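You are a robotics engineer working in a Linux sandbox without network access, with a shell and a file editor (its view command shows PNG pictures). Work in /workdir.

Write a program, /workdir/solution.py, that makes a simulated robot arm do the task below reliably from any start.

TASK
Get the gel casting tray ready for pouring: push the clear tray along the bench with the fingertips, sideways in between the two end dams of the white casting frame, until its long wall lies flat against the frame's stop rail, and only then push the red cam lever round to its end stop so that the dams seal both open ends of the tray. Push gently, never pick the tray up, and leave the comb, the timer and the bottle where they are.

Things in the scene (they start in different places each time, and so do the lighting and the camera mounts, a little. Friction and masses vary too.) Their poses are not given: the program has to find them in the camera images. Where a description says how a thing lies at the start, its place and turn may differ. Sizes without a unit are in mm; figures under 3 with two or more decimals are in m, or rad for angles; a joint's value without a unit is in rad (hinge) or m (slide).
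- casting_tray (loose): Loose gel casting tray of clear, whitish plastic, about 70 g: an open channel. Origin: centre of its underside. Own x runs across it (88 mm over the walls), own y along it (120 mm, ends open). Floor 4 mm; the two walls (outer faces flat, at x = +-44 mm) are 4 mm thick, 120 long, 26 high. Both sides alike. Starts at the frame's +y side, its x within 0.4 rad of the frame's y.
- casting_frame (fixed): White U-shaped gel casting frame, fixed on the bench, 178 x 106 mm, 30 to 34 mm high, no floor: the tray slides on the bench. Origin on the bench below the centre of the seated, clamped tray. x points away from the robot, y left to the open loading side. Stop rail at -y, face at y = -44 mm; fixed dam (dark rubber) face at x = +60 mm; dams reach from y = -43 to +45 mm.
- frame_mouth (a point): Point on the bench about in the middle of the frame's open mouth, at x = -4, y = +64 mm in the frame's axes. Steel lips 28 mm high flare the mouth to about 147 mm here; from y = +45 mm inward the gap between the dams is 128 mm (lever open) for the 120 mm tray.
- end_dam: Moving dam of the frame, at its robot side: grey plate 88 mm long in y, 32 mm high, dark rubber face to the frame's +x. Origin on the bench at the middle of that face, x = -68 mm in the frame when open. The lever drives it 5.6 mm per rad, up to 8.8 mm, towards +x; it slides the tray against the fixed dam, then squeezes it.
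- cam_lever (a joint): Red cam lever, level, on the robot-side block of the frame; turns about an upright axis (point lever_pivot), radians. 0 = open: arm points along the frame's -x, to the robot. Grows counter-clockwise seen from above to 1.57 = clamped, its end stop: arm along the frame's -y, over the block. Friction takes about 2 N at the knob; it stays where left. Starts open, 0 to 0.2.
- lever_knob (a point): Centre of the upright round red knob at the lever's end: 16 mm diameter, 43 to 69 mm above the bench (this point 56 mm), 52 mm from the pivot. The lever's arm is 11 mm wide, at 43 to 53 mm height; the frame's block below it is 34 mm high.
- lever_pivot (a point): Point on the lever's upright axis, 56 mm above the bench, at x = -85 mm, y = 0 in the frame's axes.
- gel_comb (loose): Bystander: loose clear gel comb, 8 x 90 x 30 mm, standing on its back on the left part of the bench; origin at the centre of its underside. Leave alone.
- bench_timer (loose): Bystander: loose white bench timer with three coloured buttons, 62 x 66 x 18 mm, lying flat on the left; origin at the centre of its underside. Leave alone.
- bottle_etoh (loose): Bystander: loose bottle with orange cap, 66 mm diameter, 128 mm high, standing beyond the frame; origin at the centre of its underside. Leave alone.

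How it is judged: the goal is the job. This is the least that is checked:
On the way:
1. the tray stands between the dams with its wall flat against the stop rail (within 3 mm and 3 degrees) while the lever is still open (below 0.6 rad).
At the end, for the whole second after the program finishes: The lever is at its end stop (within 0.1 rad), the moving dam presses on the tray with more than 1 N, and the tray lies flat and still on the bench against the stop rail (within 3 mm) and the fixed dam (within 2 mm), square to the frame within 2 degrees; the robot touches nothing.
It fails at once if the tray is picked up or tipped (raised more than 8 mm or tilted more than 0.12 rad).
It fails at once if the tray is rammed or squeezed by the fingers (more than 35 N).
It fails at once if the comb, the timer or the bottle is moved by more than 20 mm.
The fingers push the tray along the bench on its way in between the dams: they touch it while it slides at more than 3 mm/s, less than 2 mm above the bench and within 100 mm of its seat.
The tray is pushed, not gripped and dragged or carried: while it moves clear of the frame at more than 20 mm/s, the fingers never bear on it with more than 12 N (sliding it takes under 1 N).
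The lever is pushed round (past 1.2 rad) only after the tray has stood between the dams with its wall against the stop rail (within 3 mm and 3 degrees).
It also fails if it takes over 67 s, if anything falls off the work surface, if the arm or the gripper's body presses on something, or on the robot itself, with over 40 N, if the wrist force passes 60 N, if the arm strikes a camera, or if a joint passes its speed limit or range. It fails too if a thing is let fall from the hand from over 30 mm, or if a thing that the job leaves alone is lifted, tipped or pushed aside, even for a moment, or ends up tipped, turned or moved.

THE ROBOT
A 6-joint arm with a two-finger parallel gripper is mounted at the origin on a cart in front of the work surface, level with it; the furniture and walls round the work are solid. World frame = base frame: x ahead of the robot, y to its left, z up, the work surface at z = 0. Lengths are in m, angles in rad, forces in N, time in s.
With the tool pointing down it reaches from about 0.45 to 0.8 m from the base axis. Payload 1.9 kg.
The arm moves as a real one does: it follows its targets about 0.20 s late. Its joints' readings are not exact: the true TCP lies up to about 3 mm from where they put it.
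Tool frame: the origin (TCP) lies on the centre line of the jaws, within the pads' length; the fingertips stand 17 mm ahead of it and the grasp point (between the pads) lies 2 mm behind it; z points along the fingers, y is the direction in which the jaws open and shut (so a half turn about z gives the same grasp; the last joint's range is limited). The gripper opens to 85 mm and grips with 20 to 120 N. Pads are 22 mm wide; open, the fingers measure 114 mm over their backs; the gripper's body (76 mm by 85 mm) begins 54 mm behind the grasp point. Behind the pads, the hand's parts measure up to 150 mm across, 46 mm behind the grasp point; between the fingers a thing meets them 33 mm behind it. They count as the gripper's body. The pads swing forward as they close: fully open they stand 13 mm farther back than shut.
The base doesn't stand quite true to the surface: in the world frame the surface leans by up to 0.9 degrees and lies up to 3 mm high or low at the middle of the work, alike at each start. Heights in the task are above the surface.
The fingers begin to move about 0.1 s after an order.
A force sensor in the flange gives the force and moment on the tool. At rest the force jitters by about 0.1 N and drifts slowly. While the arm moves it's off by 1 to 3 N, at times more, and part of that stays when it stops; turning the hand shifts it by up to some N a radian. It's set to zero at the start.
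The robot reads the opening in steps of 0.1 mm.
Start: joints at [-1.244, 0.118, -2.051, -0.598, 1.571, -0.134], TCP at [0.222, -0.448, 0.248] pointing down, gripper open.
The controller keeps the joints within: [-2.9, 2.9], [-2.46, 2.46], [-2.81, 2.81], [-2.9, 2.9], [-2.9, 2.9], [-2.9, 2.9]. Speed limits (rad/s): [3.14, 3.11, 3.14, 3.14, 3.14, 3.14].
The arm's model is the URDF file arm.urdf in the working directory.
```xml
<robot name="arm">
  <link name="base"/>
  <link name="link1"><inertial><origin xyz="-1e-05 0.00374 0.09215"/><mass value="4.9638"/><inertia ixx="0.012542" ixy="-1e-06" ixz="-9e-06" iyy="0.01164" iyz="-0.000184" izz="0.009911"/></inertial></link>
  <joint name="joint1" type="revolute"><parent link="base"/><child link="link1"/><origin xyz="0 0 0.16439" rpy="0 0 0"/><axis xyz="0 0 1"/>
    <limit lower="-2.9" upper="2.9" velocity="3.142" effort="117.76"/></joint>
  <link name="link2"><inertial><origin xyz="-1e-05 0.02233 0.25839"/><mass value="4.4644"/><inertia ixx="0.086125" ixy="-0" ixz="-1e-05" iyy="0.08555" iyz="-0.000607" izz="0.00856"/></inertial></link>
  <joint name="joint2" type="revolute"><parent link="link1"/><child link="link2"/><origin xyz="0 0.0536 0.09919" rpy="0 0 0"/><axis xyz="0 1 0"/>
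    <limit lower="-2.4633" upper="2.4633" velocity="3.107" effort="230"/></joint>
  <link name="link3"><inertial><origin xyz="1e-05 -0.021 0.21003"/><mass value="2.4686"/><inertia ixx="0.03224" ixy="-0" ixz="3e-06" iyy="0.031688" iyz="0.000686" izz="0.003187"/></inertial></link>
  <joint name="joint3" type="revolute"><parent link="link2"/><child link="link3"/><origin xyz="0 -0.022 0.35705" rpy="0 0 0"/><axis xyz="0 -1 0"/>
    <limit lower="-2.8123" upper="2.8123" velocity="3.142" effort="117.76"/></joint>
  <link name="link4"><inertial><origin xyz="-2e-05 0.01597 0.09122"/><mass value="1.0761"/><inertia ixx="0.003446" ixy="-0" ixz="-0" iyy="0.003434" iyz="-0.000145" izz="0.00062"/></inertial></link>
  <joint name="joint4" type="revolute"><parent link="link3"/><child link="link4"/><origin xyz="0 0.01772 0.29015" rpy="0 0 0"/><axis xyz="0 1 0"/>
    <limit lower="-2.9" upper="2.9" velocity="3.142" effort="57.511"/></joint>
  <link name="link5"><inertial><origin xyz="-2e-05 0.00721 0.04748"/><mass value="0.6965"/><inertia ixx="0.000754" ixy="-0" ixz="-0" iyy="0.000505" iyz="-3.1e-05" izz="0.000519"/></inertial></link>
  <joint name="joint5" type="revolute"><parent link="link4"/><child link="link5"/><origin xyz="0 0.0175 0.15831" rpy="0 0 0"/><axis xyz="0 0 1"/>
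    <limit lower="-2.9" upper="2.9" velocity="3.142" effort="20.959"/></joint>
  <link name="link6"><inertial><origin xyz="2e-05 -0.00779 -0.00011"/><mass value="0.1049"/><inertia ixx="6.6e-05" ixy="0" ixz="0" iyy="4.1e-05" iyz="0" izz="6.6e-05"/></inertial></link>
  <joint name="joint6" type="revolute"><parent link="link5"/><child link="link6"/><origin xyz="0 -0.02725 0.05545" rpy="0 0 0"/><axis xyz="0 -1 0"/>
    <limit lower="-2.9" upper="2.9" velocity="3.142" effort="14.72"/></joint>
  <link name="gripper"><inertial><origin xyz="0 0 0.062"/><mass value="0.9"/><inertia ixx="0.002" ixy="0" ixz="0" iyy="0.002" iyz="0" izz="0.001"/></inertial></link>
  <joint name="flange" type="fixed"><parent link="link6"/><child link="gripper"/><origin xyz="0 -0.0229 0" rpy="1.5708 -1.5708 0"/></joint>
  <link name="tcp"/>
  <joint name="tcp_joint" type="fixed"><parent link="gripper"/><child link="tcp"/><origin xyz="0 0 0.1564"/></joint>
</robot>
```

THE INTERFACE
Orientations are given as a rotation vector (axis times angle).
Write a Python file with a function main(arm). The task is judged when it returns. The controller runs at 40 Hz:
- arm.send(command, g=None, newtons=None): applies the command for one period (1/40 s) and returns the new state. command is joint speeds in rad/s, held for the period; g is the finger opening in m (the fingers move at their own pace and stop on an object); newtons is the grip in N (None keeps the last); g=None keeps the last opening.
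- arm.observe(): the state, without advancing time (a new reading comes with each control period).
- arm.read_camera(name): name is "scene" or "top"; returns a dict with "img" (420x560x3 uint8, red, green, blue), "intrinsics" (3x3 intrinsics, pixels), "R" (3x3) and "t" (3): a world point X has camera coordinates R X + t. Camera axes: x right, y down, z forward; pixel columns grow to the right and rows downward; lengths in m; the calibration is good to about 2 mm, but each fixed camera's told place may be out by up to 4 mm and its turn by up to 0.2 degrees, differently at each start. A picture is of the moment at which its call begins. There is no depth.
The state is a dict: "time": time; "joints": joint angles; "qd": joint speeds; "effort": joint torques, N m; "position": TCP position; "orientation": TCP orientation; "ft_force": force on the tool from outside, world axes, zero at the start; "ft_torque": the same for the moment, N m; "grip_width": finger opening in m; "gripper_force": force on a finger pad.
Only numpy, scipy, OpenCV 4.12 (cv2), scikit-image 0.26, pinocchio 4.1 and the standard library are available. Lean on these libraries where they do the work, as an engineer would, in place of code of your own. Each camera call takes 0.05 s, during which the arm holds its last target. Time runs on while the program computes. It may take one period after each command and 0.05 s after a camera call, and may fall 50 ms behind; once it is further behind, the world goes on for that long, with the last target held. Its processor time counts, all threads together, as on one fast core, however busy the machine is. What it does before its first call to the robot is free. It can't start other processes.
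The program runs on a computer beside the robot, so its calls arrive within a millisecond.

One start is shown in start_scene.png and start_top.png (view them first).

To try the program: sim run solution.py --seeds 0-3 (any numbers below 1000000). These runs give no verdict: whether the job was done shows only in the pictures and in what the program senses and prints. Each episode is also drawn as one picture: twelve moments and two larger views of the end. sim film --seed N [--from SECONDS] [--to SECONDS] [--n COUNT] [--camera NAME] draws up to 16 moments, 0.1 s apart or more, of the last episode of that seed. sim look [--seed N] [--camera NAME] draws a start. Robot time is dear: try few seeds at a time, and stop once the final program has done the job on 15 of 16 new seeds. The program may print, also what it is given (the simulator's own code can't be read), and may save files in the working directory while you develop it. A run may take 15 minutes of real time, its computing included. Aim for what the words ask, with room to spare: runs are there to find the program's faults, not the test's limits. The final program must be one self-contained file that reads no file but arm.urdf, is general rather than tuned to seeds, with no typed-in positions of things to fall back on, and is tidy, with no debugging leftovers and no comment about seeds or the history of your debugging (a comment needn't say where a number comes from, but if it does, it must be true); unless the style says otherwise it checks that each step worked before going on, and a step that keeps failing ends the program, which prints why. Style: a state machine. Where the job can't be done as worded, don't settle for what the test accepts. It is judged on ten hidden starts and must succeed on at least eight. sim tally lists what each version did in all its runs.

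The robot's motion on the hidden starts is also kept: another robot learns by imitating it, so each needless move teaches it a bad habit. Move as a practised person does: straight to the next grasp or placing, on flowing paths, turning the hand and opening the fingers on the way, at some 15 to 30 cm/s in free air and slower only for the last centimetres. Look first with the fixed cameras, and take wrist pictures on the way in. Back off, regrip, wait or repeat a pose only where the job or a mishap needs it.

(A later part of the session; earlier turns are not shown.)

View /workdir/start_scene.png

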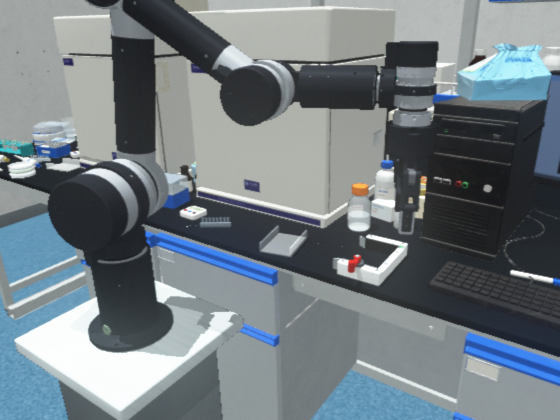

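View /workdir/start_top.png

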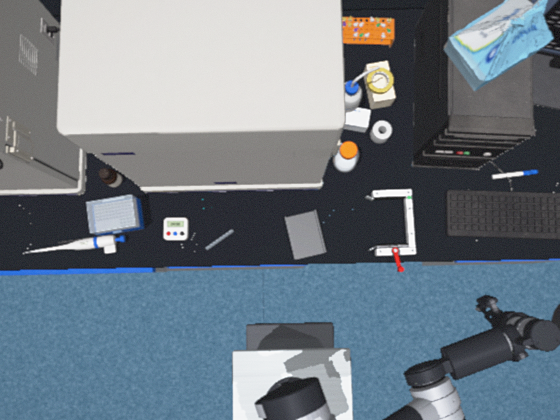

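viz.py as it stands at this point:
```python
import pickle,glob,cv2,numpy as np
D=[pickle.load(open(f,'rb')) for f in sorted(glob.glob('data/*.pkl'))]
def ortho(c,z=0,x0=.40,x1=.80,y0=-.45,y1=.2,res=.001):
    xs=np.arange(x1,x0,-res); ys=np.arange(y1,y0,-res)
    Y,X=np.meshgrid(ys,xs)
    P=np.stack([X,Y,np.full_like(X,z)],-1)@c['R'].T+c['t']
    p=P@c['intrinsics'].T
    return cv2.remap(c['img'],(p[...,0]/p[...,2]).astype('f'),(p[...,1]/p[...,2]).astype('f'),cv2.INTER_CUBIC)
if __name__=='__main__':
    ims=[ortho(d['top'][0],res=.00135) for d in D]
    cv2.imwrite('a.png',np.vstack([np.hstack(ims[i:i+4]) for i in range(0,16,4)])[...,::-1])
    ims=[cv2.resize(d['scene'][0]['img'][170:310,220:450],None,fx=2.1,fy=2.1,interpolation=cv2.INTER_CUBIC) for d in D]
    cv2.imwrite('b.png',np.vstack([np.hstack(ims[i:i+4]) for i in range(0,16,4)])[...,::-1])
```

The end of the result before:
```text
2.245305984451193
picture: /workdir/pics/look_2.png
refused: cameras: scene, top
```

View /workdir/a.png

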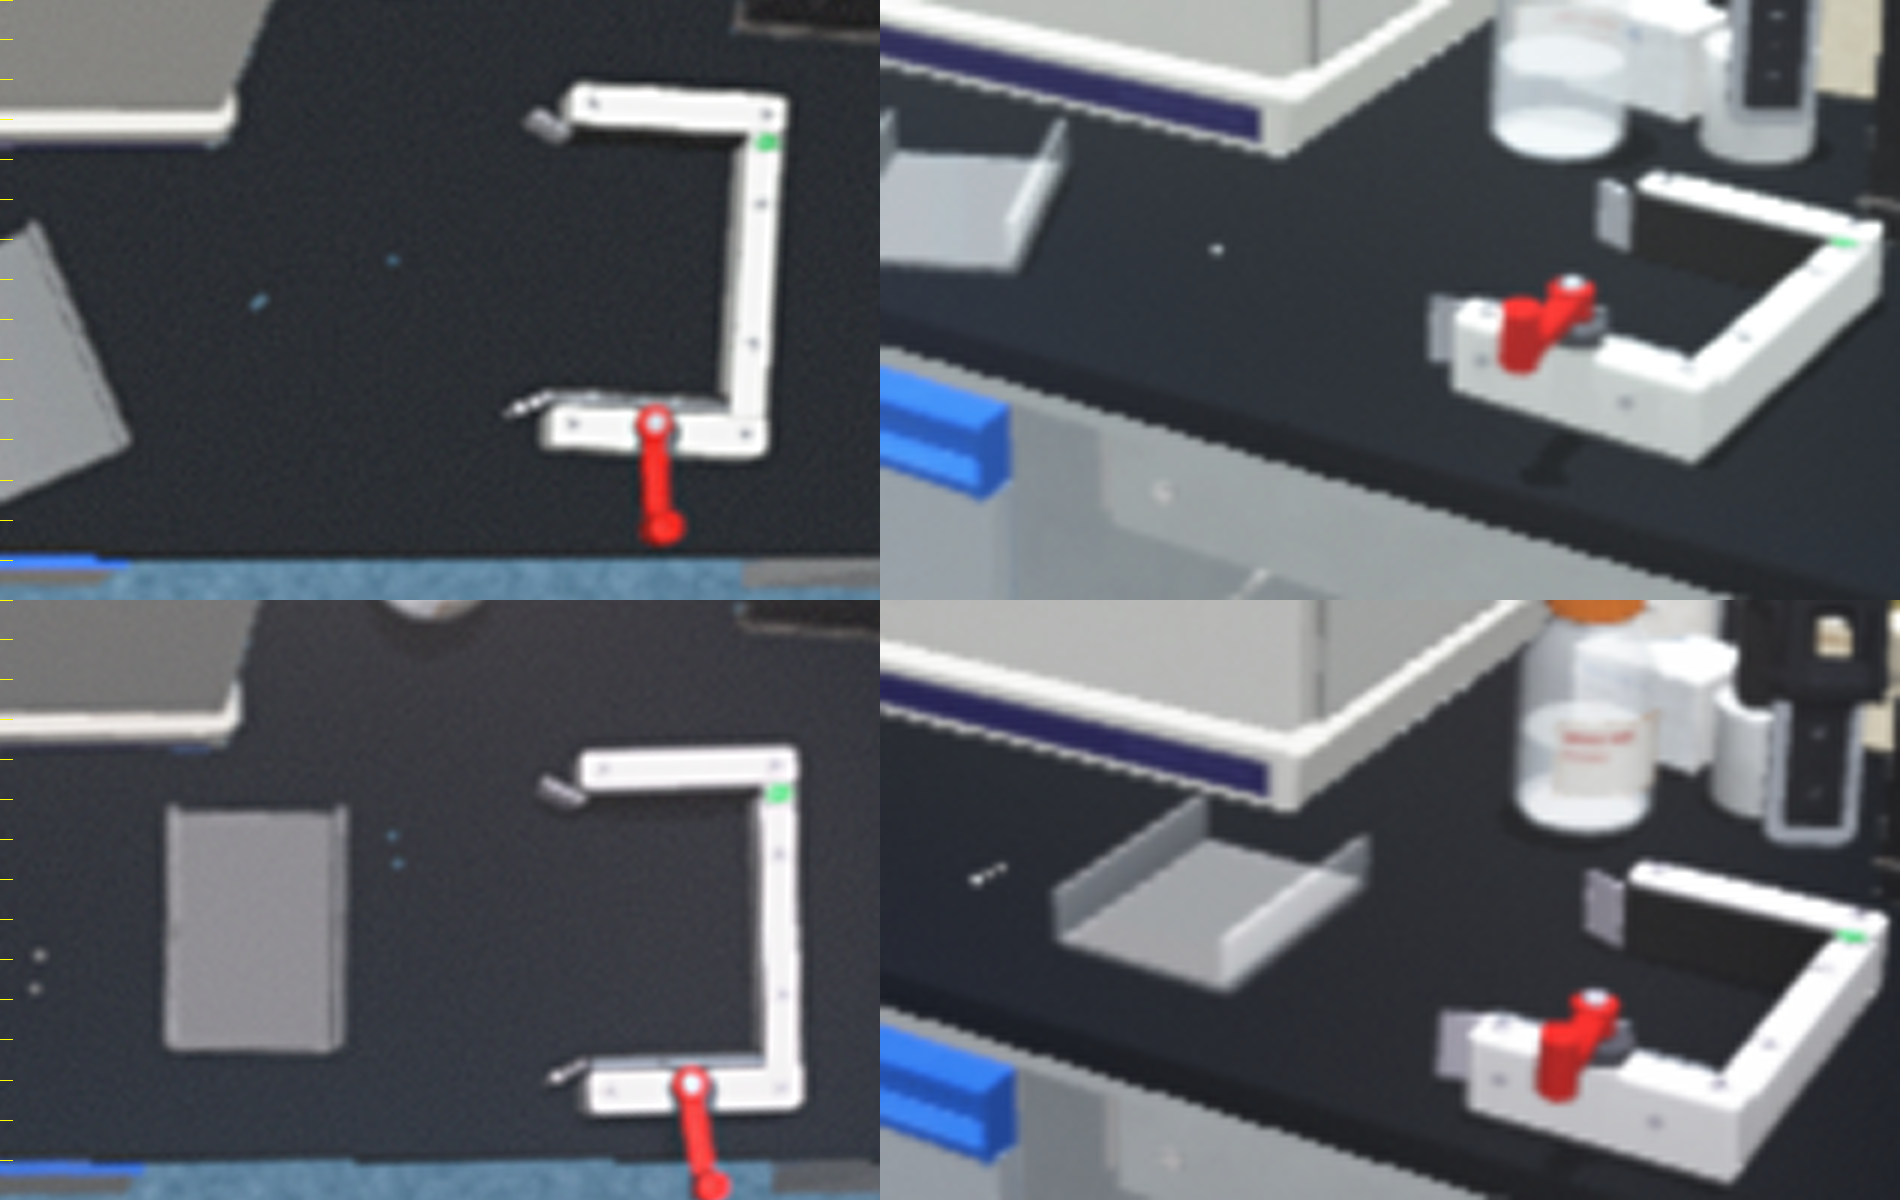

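```bash
cd /workdir; cat > per.py <<'E'
import numpy as np, cv2
from itertools import product
from scipy.optimize import least_squares
def rot(a):
    c,s=np.cos(a),np.sin(a); return np.array([[c,-s],[s,c]])
def place(pose,pts):
    pts=np.array(pts,float); pts[...,:2]=pts[...,:2]@rot(pose[2]).T+pose[:2]; return pts
def project(c,P):
    p=(P@c['R'].T+c['t'])@c['intrinsics'].T; return p[...,:2]/p[...,2:]
def box(x0,x1,y0,y1,z0,z1): return np.array(list(product((x0,x1),(y0,y1),(z0,z1))))*1e-3
def cover(px,uv,blur=.6):
    h=uv[cv2.convexHull(uv.astype('f'),returnPoints=False)[:,0]]
    e=np.roll(h,-1,0)-h; n=np.c_[-e[:,1],e[:,0]]/np.linalg.norm(e,axis=1)[:,None]
    d=n@px.T-(n*h).sum(1)[:,None]
    return .5+.5*np.tanh(d.min(0)/blur)
E
cat > v3.py <<'E'
from viz import *
from per import *
# mean rectified frame picture from a crude pose
for i,d in enumerate(D):
    c=d['top'][0]; im=ortho(c,z=.03,x0=.3,x1=.7,y0=-.45,y1=.2,res=.001)
    g=im.min(2); m=(g>170).astype('u1'); n,l,st,ce=cv2.connectedComponentsWithStats(m)
    print(i,'bg',np.median(g[150:300]),'tray',g[215,260], 'white',np.percentile(g[100:300,400:600],97))
E
python3 v3.py
python3 - <<'E'
import sys; sys.path.insert(0,'/workdir')
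import os; os.chdir('/workdir')
from viz import *
c=D[1]['top'][0]['img']
np.set_printoptions(linewidth=250)
print(c[222,395:420,1]); print(c[185:205,395,1]); print(c[240:262,385,1]); print(c[232,270:325,1])
ims=[cv2.resize(D[i]['top'][0]['img'][175:285,260:440],None,fx=5,fy=5,interpolation=cv2.INTER_NEAREST) for i in (1,3)]
ims2=[cv2.resize(D[i]['scene'][0]['img'][190:300,240:420],None,fx=5,fy=5,interpolation=cv2.INTER_NEAREST) for i in (1,3)]
cv2.imwrite('a.png',np.vstack([np.hstack(ims),np.hstack(ims2)])[...,::-1])
E
```

View /workdir/a.png

```text
0 bg 42.0 tray 147 white 242.0
1 bg 44.0 tray 44 white 247.0
2 bg 44.0 tray 145 white 249.0
3 bg 40.0 tray 138 white 246.0
4 bg 45.0 tray 126 white 250.0
5 bg 45.0 tray 146 white 250.0
6 bg 54.0 tray 53 white 248.0
7 bg 43.0 tray 42 white 251.0
8 bg 46.0 tray 147 white 250.0
9 bg 42.0 tray 136 white 250.0
10 bg 48.0 tray 44 white 250.0
11 bg 41.0 tray 39 white 249.0
12 bg 49.0 tray 142 white 251.0
13 bg 39.0 tray 138 white 243.0
14 bg 44.0 tray 155 white 252.0
15 bg 54.0 tray 142 white 247.0
[ 45  52  44  45  45  44  47  46  45  51  47  49  43  50  43  51  45  46  46  48  41  43  40  81 140]
[248 242 244 251 241 132  43  30  40  49  43  51  53  45  46  44  49  43  48  45]
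[170  97  56  77  88  88  88  87  71  47  42  50  50  50  48  47  45  49  49  42  43  40]
[164 159 156 155 156 156 155 156 157 159 154 157 153 155 151 155 151 153 152 155 152 153 154 153 151 152 151 156 152 148 131 134 139 100  53  42  46  47  49  51  49  48  44  51  46  51  44  52  47  40  48  46  46  46  46]
```

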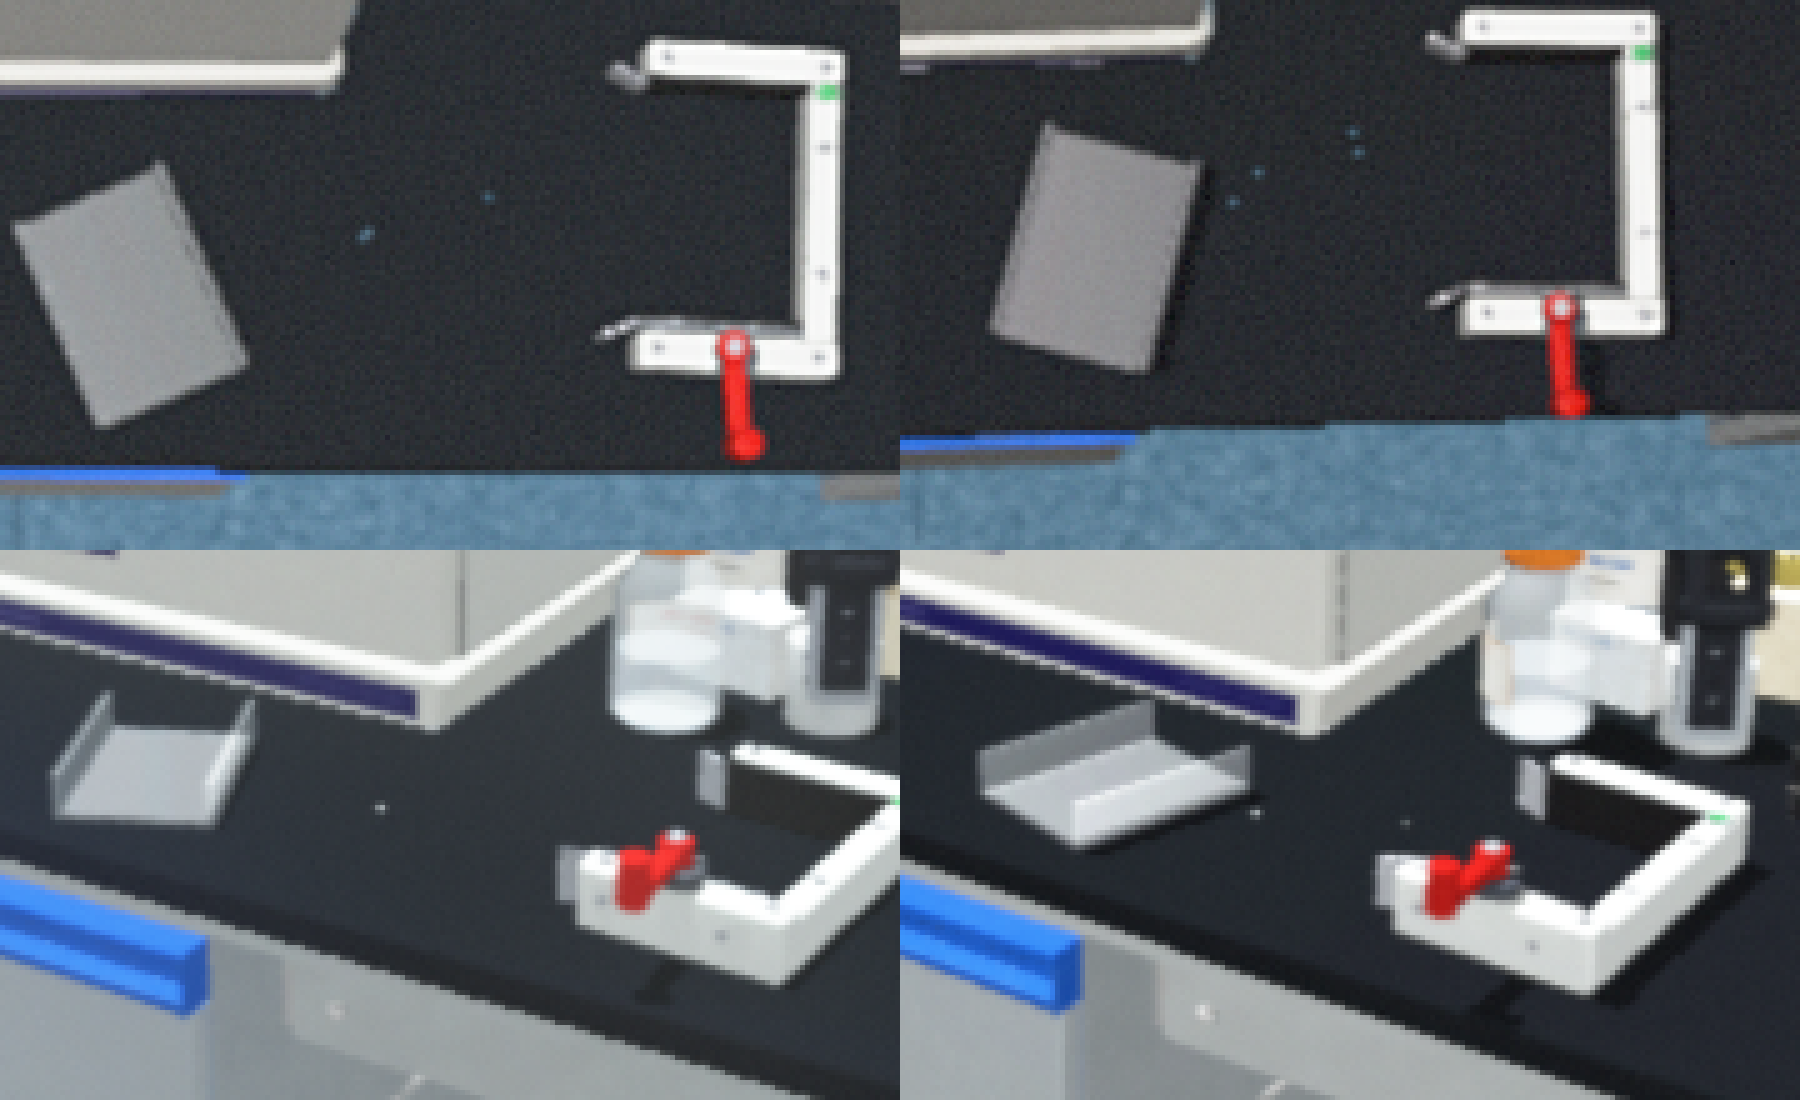

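```bash
cd /workdir; cat >> per.py <<'E'
def faces(b,eye):
    """visible faces of box b (8x3 corners in own axes)"""
    lo,hi=b.min(0),b.max(0); out=[]
    for k in range(3):
        if eye[k]<lo[k]: out.append(b[b[:,k]==lo[k]])
        elif eye[k]>hi[k]: out.append(b[b[:,k]==hi[k]])
    return out
def eye_of(c): return -c['R'].T@c['t']
def redness(img):
    f=img.astype('f'); return (f[...,0]-np.maximum(f[...,1],f[...,2]))
class View:
    def __init__(s,c,pose,parts,clear,margin=3):
        s.c=c; s.clear=clear
        e=eye_of(c); e[:2]=(e[:2]-pose[:2])@rot(pose[2]); s.eye=e
        m=np.zeros(c['img'].shape[:2],'u1')
        for b in parts: cv2.fillConvexPoly(m,cv2.convexHull(np.round(project(c,place(pose,b))).astype('i')),1)
        m=cv2.dilate(m,np.ones((2*margin+1,)*2,'u1'))
        f=c['img'].astype('f')
        m&=1-cv2.dilate((np.ptp(f,axis=2)>45).astype('u1'),np.ones((3,3),'u1'))
        v,u=np.nonzero(m); s.px=np.c_[u,v].astype('f'); s.g=f[v,u].mean(1)
    def res(s,pose,parts,dz=0):
        cov=lambda p:cover(s.px,project(s.c,place(pose,p)+[0,0,dz]))
        if s.clear:
            fl,a,b=[cov(p) for p in parts]
            cols=[np.ones_like(fl),fl,a,b,fl*a,fl*b]
        else:
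            cols=[np.ones(len(s.g))]
            for p in parts:
                for f in [p]+faces(p,s.eye)[1:]:
                    k=cov(f); cols=[x*(1-k) for x in cols]+[k]
        A=np.array(cols).T
        w=np.linalg.solve(A.T@A+1e-3*np.eye(A.shape[1]),A.T@s.g)
        s.w=w
        return A@w-s.g
TRAY=[box(-44,44,-60,60,0,4),box(-44,-40,-60,60,0,26),box(40,44,-60,60,0,26)]
def frame_parts(d):
    return [box(60,d[0],-44,45,0,d[4]),box(d[7],d[0],d[1],45,0,d[4]),box(d[3],d[7],d[1],-44,0,d[5]),box(d[3],-68,-43,45,0,32),box(d[2],d[3],d[1],45,0,d[6])]
d0=np.array([82,-61,-96,-74,32,30,34,63.])
E
cat > v4.py <<'E'
from viz import *
from per import *
import time
def crude(c):
    res=.002; im=ortho(c,z=.03,x0=.3,x1=.7,y0=-.5,y1=.3,res=res).min(2)
    out=[]
    n,l,st,ce=cv2.connectedComponentsWithStats((im>200).astype('u1'))
    for lo,hi,A,B in((190,256,.178,.106),(95,190,.125,.09)):
        m=((im>lo)&(im<hi)).astype('u1')
        m=cv2.morphologyEx(m,cv2.MORPH_CLOSE if lo>100 else cv2.MORPH_OPEN,np.ones((3,3)))
        best=None
        for k in cv2.findContours(m,0,1)[0]:
            (u,v),(w,h),a=cv2.minAreaRect(k)
            if w>h: w,h,a=h,w,a-90
            s=abs(h*res-A)+abs(w*res-B)
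            if best is None or s<best[0]: best=(s,.7-v*res,.3-u*res,-np.radians(a))
        out.append(best)
    return out
F=[];T=[]
for i,d in enumerate(D):
    c=d['top'][0]; f,t=crude(c)
    f=np.array(f[1:]); f[:2]+=rot(f[2])@[.007,.008]; t=np.array(t[1:]); t[2]-=np.pi/2
    t0=time.time()
    P=frame_parts(d0)
    for _ in range(2):
        v=View(c,f,P,False); r=least_squares(lambda p:v.res(p,P),f,x_scale=[1e-3,1e-3,1e-2],method='lm',xtol=1e-4,ftol=1e-4); f=r.x
        w=View(c,t,TRAY,True); r2=least_squares(lambda p:w.res(p,TRAY),t,x_scale=[1e-3,1e-3,1e-2],method='lm',xtol=1e-4,ftol=1e-4); t=r2.x
    dt=time.time()-t0
    s=d['scene'][0]; fs=f;ts=t
    for _ in range(2):
        v=View(s,fs,P,False); r3=least_squares(lambda p:v.res(p,P),fs,x_scale=[1e-3,1e-3,1e-2],method='lm'); fs=r3.x
        w=View(s,ts,TRAY,True); r4=least_squares(lambda p:w.res(p,TRAY),ts,x_scale=[1e-3,1e-3,1e-2],method='lm'); ts=r4.x
    rel=np.r_[(t[:2]-f[:2])@rot(f[2]),t[2]-f[2]+np.pi/2]
    np.set_printoptions(precision=3,suppress=True,linewidth=200)
    print(i,f,t,'rel',rel,'rms',*[round(x.fun.std(),1) for x in (r,r2,r3,r4)],'scene-top',((fs-f)*1e3).round(1),((ts-t)*1e3).round(1),round(dt,2))
    F.append((f,fs));T.append((t,ts))
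pickle.dump((F,T),open('ft.pk','wb'))
E
OMP_NUM_THREADS=1 python3 v4.py
```

```text
0 [ 0.506 -0.28   0.167] [ 0.483 -0.095 -1.794] rel [ 0.008  0.186 -0.391] rms 68.0 5.3 35.2 14.9 scene-top [ 16.7  25.7 -24.1] [10.  -0.3  2.5] 0.32
1 [ 0.533 -0.307 -0.062] [ 0.478  0.019 -1.167] rel [-0.075  0.322  0.466] rms 19.0 5.6 27.5 13.5 scene-top [-1.3 -2.2 -3. ] [ 6.8  7.2 -0.2] 0.14
2 [ 0.509 -0.376  0.094] [ 0.473 -0.043 -1.828] rel [-0.004  0.335 -0.351] rms 67.7 7.1 27.1 12.4 scene-top [ 13.5  35.7 -23.4] [ 6.  11.   2.3] 0.25
3 [ 0.526 -0.28  -0.045] [ 0.486 -0.028 -1.859] rel [-0.052  0.25  -0.242] rms 19.8 6.6 32.5 14.0 scene-top [-5.8  2.8 -1.7] [ 1.2  8.4 -2.7] 0.15
4 [ 0.492 -0.256  0.042] [ 0.469 -0.02  -1.48 ] rel [-0.014  0.237  0.049] rms 17.8 4.9 25.9 9.8 scene-top [ 4.3 -0.4  5.1] [7.7 8.2 5.9] 0.15
5 [ 0.489 -0.258 -0.007] [ 0.475 -0.083 -1.891] rel [-0.015  0.174 -0.312] rms 17.5 4.8 30.3 12.5 scene-top [3.  0.1 9.1] [8.6 7.8 5.5] 0.15
6 [ 0.49  -0.346  0.022] [ 0.499 -0.108 -1.587] rel [ 0.014  0.237 -0.038] rms 62.0 4.8 28.1 13.6 scene-top [17.4 32.7 -9.7] [ 9.8 12.2 11.3] 0.21
7 [ 0.499 -0.318 -0.015] [ 0.479  0.007 -1.285] rel [-0.025  0.325  0.301] rms 71.0 5.3 26.4 13.0 scene-top [ 6.4 25.5  2. ] [0.7 5.5 1.2] 0.19
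8 [ 0.475 -0.305  0.111] [ 0.476 -0.089 -1.607] rel [ 0.025  0.215 -0.147] rms 60.0 4.8 28.1 11.0 scene-top [29.4 35.2 -2.6] [13.5 10.4  6.3] 0.47
9 [ 0.503 -0.341  0.108] [ 0.479 -0.025 -1.264] rel [0.01  0.317 0.199] rms 61.3 5.2 29.3 14.1 scene-top [19.3 34.4 -3.9] [ 4.6 12.2  3.4] 0.37
10 [ 0.479 -0.333 -0.026] [ 0.463 -0.116 -1.457] rel [-0.022  0.216  0.14 ] rms 67.7 5.2 27.9 9.2 scene-top [22.4 29.2 -9.1] [11.5  7.8  2.8] 0.15
11 [ 0.51  -0.308  0.022] [ 0.46  -0.123 -1.706] rel [-0.046  0.186 -0.158] rms 69.5 5.2 35.5 10.9 scene-top [ 16.7  22.5 -43. ] [5.2 1.8 2. ] 0.2
12 [ 0.505 -0.334  0.023] [ 0.472 -0.088 -1.876] rel [-0.028  0.247 -0.328] rms 67.0 4.8 30.2 12.3 scene-top [ 15.3  29.7 -34.1] [ 6.4  8.  -2.7] 0.22
13 [ 0.505 -0.335 -0.029] [ 0.467 -0.018 -1.851] rel [-0.047  0.316 -0.251] rms 67.7 6.1 32.6 12.9 scene-top [ 15.3  28.1 -29.4] [4.  3.3 4.3] 0.32
14 [ 0.506 -0.328  0.126] [ 0.492 -0.066 -1.463] rel [ 0.019  0.262 -0.018] rms 19.8 6.6 27.2 20.7 scene-top [ 4.5  0.2 -8.2] [10.9  9.   3.1] 0.15
15 [ 0.53  -0.342 -0.054] [ 0.454 -0.052 -1.664] rel [-0.092  0.286 -0.04 ] rms 17.9 4.8 29.9 11.1 scene-top [  0.3  -7.4 -11.7] [10.   1.  -4.1] 0.14
```

```bash
cd /workdir; cat > v4.py <<'E'
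from viz import *
from per import *
import time
np.set_printoptions(precision=3,suppress=True,linewidth=200)
def search(c,rects,z,yaws,half):
    res=.003; im=ortho(c,z=z,x0=.25,x1=.85,y0=-.6,y1=.4,res=res).min(2).astype('f')
    n=int(half/res); best=(-1,)
    for a in yaws:
        t=np.zeros((2*n+1,)*2,'u1'); m=t.copy()
        for b in rects:
            p=place([0,0,a],b)[:,:2]; uv=np.round((n-p[:,::-1]/res)*16).astype('i')
            cv2.fillConvexPoly(t,cv2.convexHull(uv),255,cv2.LINE_AA,4)
        m=cv2.dilate(t,np.ones((9,9)))>0
        r=cv2.matchTemplate(im,t.astype('f'),cv2.TM_CCOEFF_NORMED,mask=m.astype('f'))
        r=np.nan_to_num(r,posinf=0,neginf=0)
        _,s,_,(u,v)=cv2.minMaxLoc(r)
        if s>best[0]: best=(s,.85-(v+n)*res,.4-(u+n)*res,a)
    return best[0],np.array(best[1:])
F=[];T=[]
LM=dict(x_scale=[1e-3,1e-3,1e-2],method='lm',xtol=1e-4,ftol=1e-4)
for i,d in enumerate(D):
    c=d['top'][0]; P=frame_parts(d0); t0=time.time()
    sf,f=search(c,[P[1],P[2],P[4]],.032,np.arange(-.3,.31,.1),.13)
    st,t=search(c,TRAY,.004,np.arange(-.6,.61,.15)-np.pi/2,.09)
    dt=time.time()-t0
    for _ in range(2):
        v=View(c,f,P,False); r=least_squares(lambda p:v.res(p,P),f,**LM); f=r.x
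        w=View(c,t,TRAY,True); r2=least_squares(lambda p:w.res(p,TRAY),t,**LM); t=r2.x
    s=d['scene'][0]; fs=f;ts=t
    for _ in range(2):
        v=View(s,fs,P,False); r3=least_squares(lambda p:v.res(p,P),fs,**LM); fs=r3.x
        w=View(s,ts,TRAY,True); r4=least_squares(lambda p:w.res(p,TRAY),ts,**LM); ts=r4.x
    rel=np.r_[(t[:2]-f[:2])@rot(f[2]),t[2]-f[2]+np.pi/2]
    print(i,round(sf,2),round(st,2),f,t,'rel',rel,'rms',*[round(x.fun.std(),1) for x in (r,r2,r3,r4)],'scene-top',((fs-f)*1e3).round(1),((ts-t)*1e3).round(1),round(dt,2))
    F.append((f,fs));T.append((t,ts))
pickle.dump((F,T),open('ft.pk','wb'))
E
OMP_NUM_THREADS=1 python3 v4.py
cat > v5.py <<'E'
from viz import *
from per import *
np.set_printoptions(precision=2,suppress=True,linewidth=200)
F,T=pickle.load(open('ft.pk','rb'))
rows=[]
for i in (1,3,14):
  row=[]
  for k,n in enumerate(('top','scene')):
    for P,pose,cl in ((frame_parts(d0),F[i][k],False),(TRAY,T[i][k],True)):
        v=View(D[i][n][0],pose,P,cl); r=v.res(pose,P)
        for g in (v.g,128+2*r):
            im=np.zeros((420,560)); im[v.px[:,1].astype(int),v.px[:,0].astype(int)]=g
            u0,v0=v.px.mean(0).astype(int)
            if cl and g is v.g: continue
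            row.append(cv2.resize(im[v0-40:v0+40,u0-40:u0+40],None,fx=4,fy=4,interpolation=0))
  rows.append(np.hstack(row))
cv2.imwrite('a.png',np.vstack(rows).clip(0,255))
E
python3 v5.py
```

View /workdir/a.png

```text
0 0.88 0.94 [ 0.518 -0.249  0.146] [ 0.483 -0.095 -1.794] rel [-0.012  0.157 -0.369] rms 17.4 5.3 35.2 14.9 scene-top [ 5.1 -5.4 -2.5] [10.  -0.3  2.4] 0.15
1 0.89 0.97 [ 0.533 -0.307 -0.062] [ 0.478  0.019 -1.167] rel [-0.075  0.322  0.466] rms 19.0 5.6 27.5 13.5 scene-top [-1.3 -2.2 -2.8] [ 6.8  7.2 -0.3] 0.14
2 0.9 0.96 [ 0.523 -0.345  0.064] [ 0.473 -0.043 -1.828] rel [-0.03   0.305 -0.321] rms 18.0 7.1 27.3 12.4 scene-top [-0.8  4.6 -0. ] [ 5.9 11.   2. ] 0.14
3 0.88 0.97 [ 0.526 -0.28  -0.046] [ 0.486 -0.028 -1.859] rel [-0.052  0.25  -0.242] rms 19.8 6.6 32.5 14.0 scene-top [-5.7  2.8 -1.5] [ 1.2  8.4 -2.7] 0.13
4 0.9 0.95 [ 0.492 -0.256  0.042] [ 0.469 -0.02  -1.48 ] rel [-0.014  0.237  0.049] rms 17.8 4.9 25.9 9.8 scene-top [ 4.3 -0.4  4.9] [7.7 8.2 5.8] 0.13
5 0.94 0.97 [ 0.489 -0.258 -0.007] [ 0.475 -0.083 -1.891] rel [-0.015  0.174 -0.312] rms 17.5 4.8 30.3 12.5 scene-top [3.  0.1 9.1] [8.6 7.7 5.5] 0.13
6 0.91 0.97 [ 0.503 -0.318  0.02 ] [ 0.499 -0.108 -1.587] rel [ 0.     0.209 -0.036] rms 15.1 4.8 28.0 13.6 scene-top [ 4.6  4.6 -7.4] [ 9.8 12.2 11.2] 0.13
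7 0.9 0.97 [ 0.512 -0.29  -0.011] [ 0.479  0.007 -1.284] rel [-0.036  0.297  0.298] rms 17.1 5.3 26.5 13.0 scene-top [-6.7 -2.6 -1.7] [0.7 5.5 0.6] 0.14
8 0.93 0.95 [ 0.495 -0.273  0.107] [ 0.476 -0.089 -1.607] rel [ 0.001  0.185 -0.144] rms 18.6 4.8 28.1 11.0 scene-top [9.2 2.6 1. ] [13.5 10.4  6.2] 0.14
9 0.93 0.98 [ 0.523 -0.308  0.105] [ 0.479 -0.025 -1.264] rel [-0.015  0.286  0.202] rms 17.1 5.2 29.1 14.1 scene-top [-1.3  1.7 -2.1] [ 4.6 12.2  3.3] 0.14
10 0.9 0.96 [ 0.495 -0.304 -0.032] [ 0.463 -0.116 -1.457] rel [-0.038  0.187  0.146] rms 15.5 5.2 27.9 9.2 scene-top [ 6.8  0.6 -3.1] [11.5  7.8  2.7] 0.14
11 0.91 0.97 [ 0.526 -0.281 -0.027] [ 0.46  -0.123 -1.706] rel [-0.07   0.156 -0.108] rms 18.6 5.2 35.7 10.9 scene-top [ 1.2 -4.6  8.3] [5.2 1.8 2. ] 0.13
12 0.92 0.98 [ 0.52  -0.306 -0.011] [ 0.472 -0.088 -1.876] rel [-0.051  0.217 -0.294] rms 18.0 4.8 30.2 12.3 scene-top [ 0.5  1.5 -0.4] [ 6.4  8.  -2.8] 0.14
13 0.87 0.97 [ 0.522 -0.307 -0.058] [ 0.467 -0.018 -1.851] rel [-0.071  0.286 -0.222] rms 20.8 6.1 32.6 12.9 scene-top [-1.4  0.1 -1.3] [4.  3.3 4.3] 0.14
14 0.89 0.96 [ 0.506 -0.328  0.126] [ 0.492 -0.066 -1.462] rel [ 0.019  0.262 -0.018] rms 19.8 6.6 27.2 20.7 scene-top [ 4.5  0.2 -8. ] [10.9  9.   2.3] 0.14
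15 0.88 0.94 [ 0.53  -0.342 -0.054] [ 0.454 -0.052 -1.664] rel [-0.092  0.286 -0.04 ] rms 17.9 4.8 29.9 11.1 scene-top [  0.3  -7.4 -11.6] [10.   1.  -4.2] 0.14
[ WARN:0@0.581] global loadsave.cpp:1063 imwrite_ Unsupported depth image for selected encoder is fallbacked to CV_8U.
```

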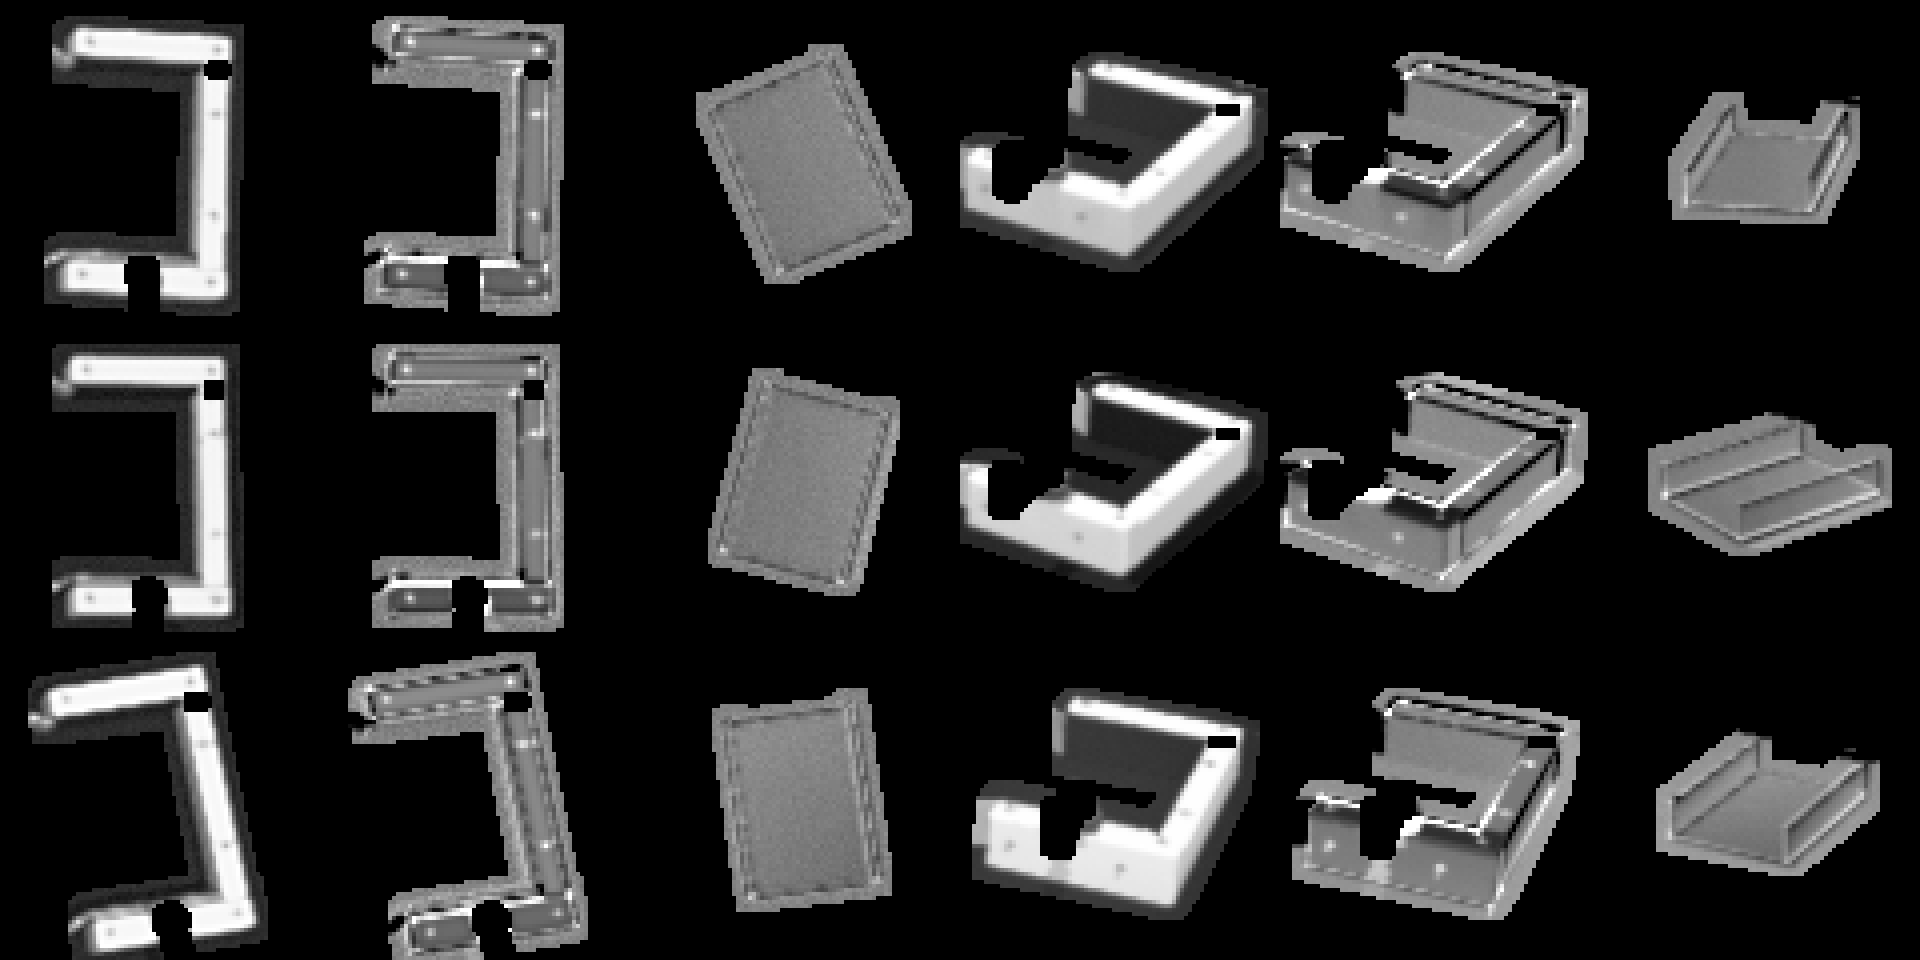

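```bash
cd /workdir; cat > v6.py <<'E'
from viz import *
import per
from per import *
np.set_printoptions(precision=2,suppress=True,linewidth=200)
F,T=pickle.load(open('ft.pk','rb'))
def parts(d):
    x1,y0,x0,xn,hf,hr,hn,xf,y1,yr,xd,y1n=d[:12]
    return [box(60,xf+1,-43,45,0,hf-1),box(xf,x1,y0,y1,0,hf),box(xn-2,xf+2,y0,yr,0,hr),box(xd,-68,-43,45,0,32),box(x0,xn,y0,y1n,0,hn)]
d=np.array([82,-61,-96,-74,32,30,34,63.,45,-44,-73,45,.6])
idx=[0,1,3,5,6,9,11,14]
V=[(View(D[i]['top'][0],F[i][0],parts(d),False),View(D[i]['scene'][0],F[i][1],parts(d),False)) for i in idx]
oc=per.cover
def res(x):
    dd=x[:13]; P=parts(dd); per.cover=lambda a,b:oc(a,b,dd[12]); out=[]
    for j,vv in enumerate(V):
        for k in (0,1):
            p=x[13+6*j+3*k:][:3]*[1e-3,1e-3,1e-2]
            out.append(vv[k].res(p,P))
    out.append(np.array([(dd[2]+dd[3])/2+85,dd[9]+44,dd[6]-34])*300)
    return np.concatenate(out)
x=np.r_[d,np.concatenate([np.r_[F[i][0],F[i][1]]/np.tile([1e-3,1e-3,1e-2],2) for i in idx])]
from scipy.sparse import lil_matrix
n=[len(v.g) for vv in V for v in vv]; S=np.zeros((sum(n)+3,len(x)),bool); S[:,:13]=1; o=0
for j,m in enumerate(n): S[o:o+m,13+3*j:16+3*j]=1; o+=m
r=least_squares(res,x,jac_sparsity=S,loss='soft_l1',f_scale=15,max_nfev=25,diff_step=None)
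print('x1,y0,x0,xn,hf,hr,hn,xf,y1,yr,xd,y1n,blur');print(r.x[:13],r.fun.std())
o=0;ims=[]
for vv in V[:3]:
  for v in vv:
    im=np.zeros((420,560)); im[v.px[:,1].astype(int),v.px[:,0].astype(int)]=128+2*r.fun[o:o+len(v.g)];o+=len(v.g)
    u0,v0=v.px.mean(0).astype(int); ims.append(cv2.resize(im[v0-40:v0+40,u0-40:u0+40],None,fx=4,fy=4,interpolation=0))
cv2.imwrite('a.png',np.hstack(ims).clip(0,255).astype('u1'))
print((r.x[13:].reshape(-1,6)-x[13:].reshape(-1,6)))
E
time OMP_NUM_THREADS=1 python3 v6.py
```

View /workdir/a.png

```text
x1,y0,x0,xn,hf,hr,hn,xf,y1,yr,xd,y1n,blur
[ 85.74 -76.25 -96.15 -73.98  31.7   23.96  30.39  64.33  29.65 -59.45 -78.9   29.92   0.86] 31.206154564386722
[[-4.18 13.66  0.04 -1.91 16.89  0.49]
 [-1.19 14.29  0.2   1.87 17.92  0.54]
 [-1.49 14.4   0.21  1.29 17.75  0.77]
 [-2.24 14.23  0.21  0.8  18.84  0.45]
 [-2.3  14.05  0.01  0.06 17.95  1.21]
 [-3.88 13.63  0.21 -1.63 17.02  0.82]
 [-1.94 14.21  0.02  1.37 18.85  0.04]
 [-3.63 13.48  0.3  -1.65 16.6   1.32]]

real	0m11.932s
user	0m11.603s
sys	0m0.216s
```

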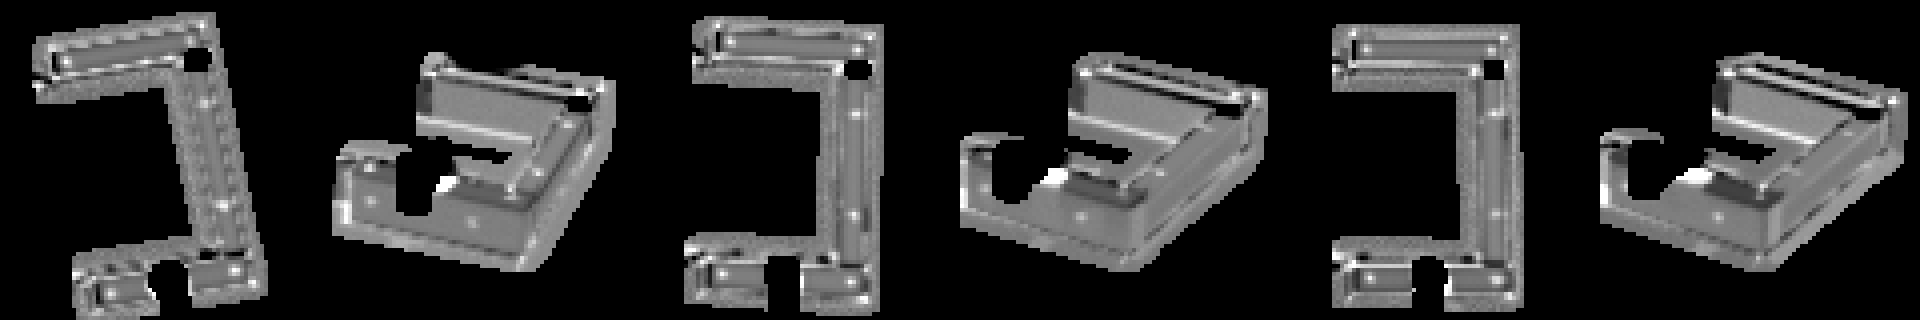

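```bash
cd /workdir; cat > v7.py <<'E'
from viz import *
from per import *
F,T=pickle.load(open('ft.pk','rb'))
def rect(c,pose,z,res=.00025):
    xs=np.arange(.1,-.16,-res); ys=np.arange(.085,-.085,-res)
    Y,X=np.meshgrid(ys,xs); p=project(c,place(pose,np.stack([X,Y,np.full_like(X,z)],-1))).astype('f')
    return cv2.remap(np.mean([x['img'] for x in d['top']],0).astype('f'),p[...,0],p[...,1],cv2.INTER_CUBIC)
out=[]
for z in (.032,.058):
    A=[]
    for i,d in enumerate(D): A.append(rect(d['top'][0],F[i][0],z))
    m=np.mean(A,0); 
    if z==.032:
        g=m[...,1]
        def edges(prof,start):
            dd=np.gradient(prof); k=[j for j in range(1,len(dd)-1) if abs(dd[j])>1.5 and abs(dd[j])>=abs(dd[j-1]) and abs(dd[j])>abs(dd[j+1])]
            return [(start-j*.25,round(float(dd[j]),1)) for j in k]
        print('x prof at y=+20',edges(g[:,240:280].mean(1),100))
        print('x prof at y=-25',edges(g[:,420:460].mean(1),100))
        print('x prof at y=-53',edges(g[:,540:560].mean(1),100))
        print('y prof at x=0',edges(g[380:420].mean(0),85))
        print('y prof at x=72',edges(g[90:100].mean(0),85))
        print('y prof at x=-90',edges(g[755:765].mean(0),85))
    else:
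        w=m[720:760,320:360,1]; w=np.clip(w-w.max()*.7,0,None); v,u=np.indices(w.shape); print('cap',100-(720+(w*v).sum()/w.sum())*.25,85-(320+(w*u).sum()/w.sum())*.25)
    m=m.clip(0,255).astype('u1')
    for x in range(-160,100,20): cv2.line(m,(0,(100-x)*4),(680,(100-x)*4),(0,120,120))
    for y in range(-80,81,20): cv2.line(m,((85-y)*4,0),((85-y)*4,1040),(0,120,120))
    out.append(m)
cv2.imwrite('a.png',np.hstack(out)[...,::-1])
E
python3 v7.py
```

View /workdir/a.png

```text
x prof at y=+20 [(82.75, 10.8), (63.0, -10.8), (-70.75, 7.0), (-78.75, 5.5), (-98.25, -10.8)]
x prof at y=-25 [(82.75, 11.1), (63.0, -10.7), (-71.0, 6.4), (-78.75, 6.1), (-98.25, -10.2), (-148.0, 1.5)]
x prof at y=-53 [(83.0, 10.9), (77.25, -2.6), (71.5, 2.0), (65.5, -1.6), (31.25, -2.3), (26.5, 2.2), (-39.0, -2.2), (-43.25, 2.3), (-85.0, -2.2), (-89.5, 2.4), (-98.0, -10.9)]
y prof at x=0 [(-37.0, 3.1), (-38.0, 3.1), (-43.75, 7.7), (-60.5, -10.2)]
y prof at x=72 [(46.25, 9.3), (-54.75, 1.6), (-61.75, -10.1)]
y prof at x=-90 [(50.75, 3.4), (45.25, 8.3), (37.0, -1.6), (4.0, -9.7), (-2.75, 4.2), (-8.5, -2.6), (-9.0, -2.5), (-18.25, 7.8), (-56.5, 1.5), (-61.75, -10.8)]
cap -86.5136334481958 -0.8525241886015209
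```

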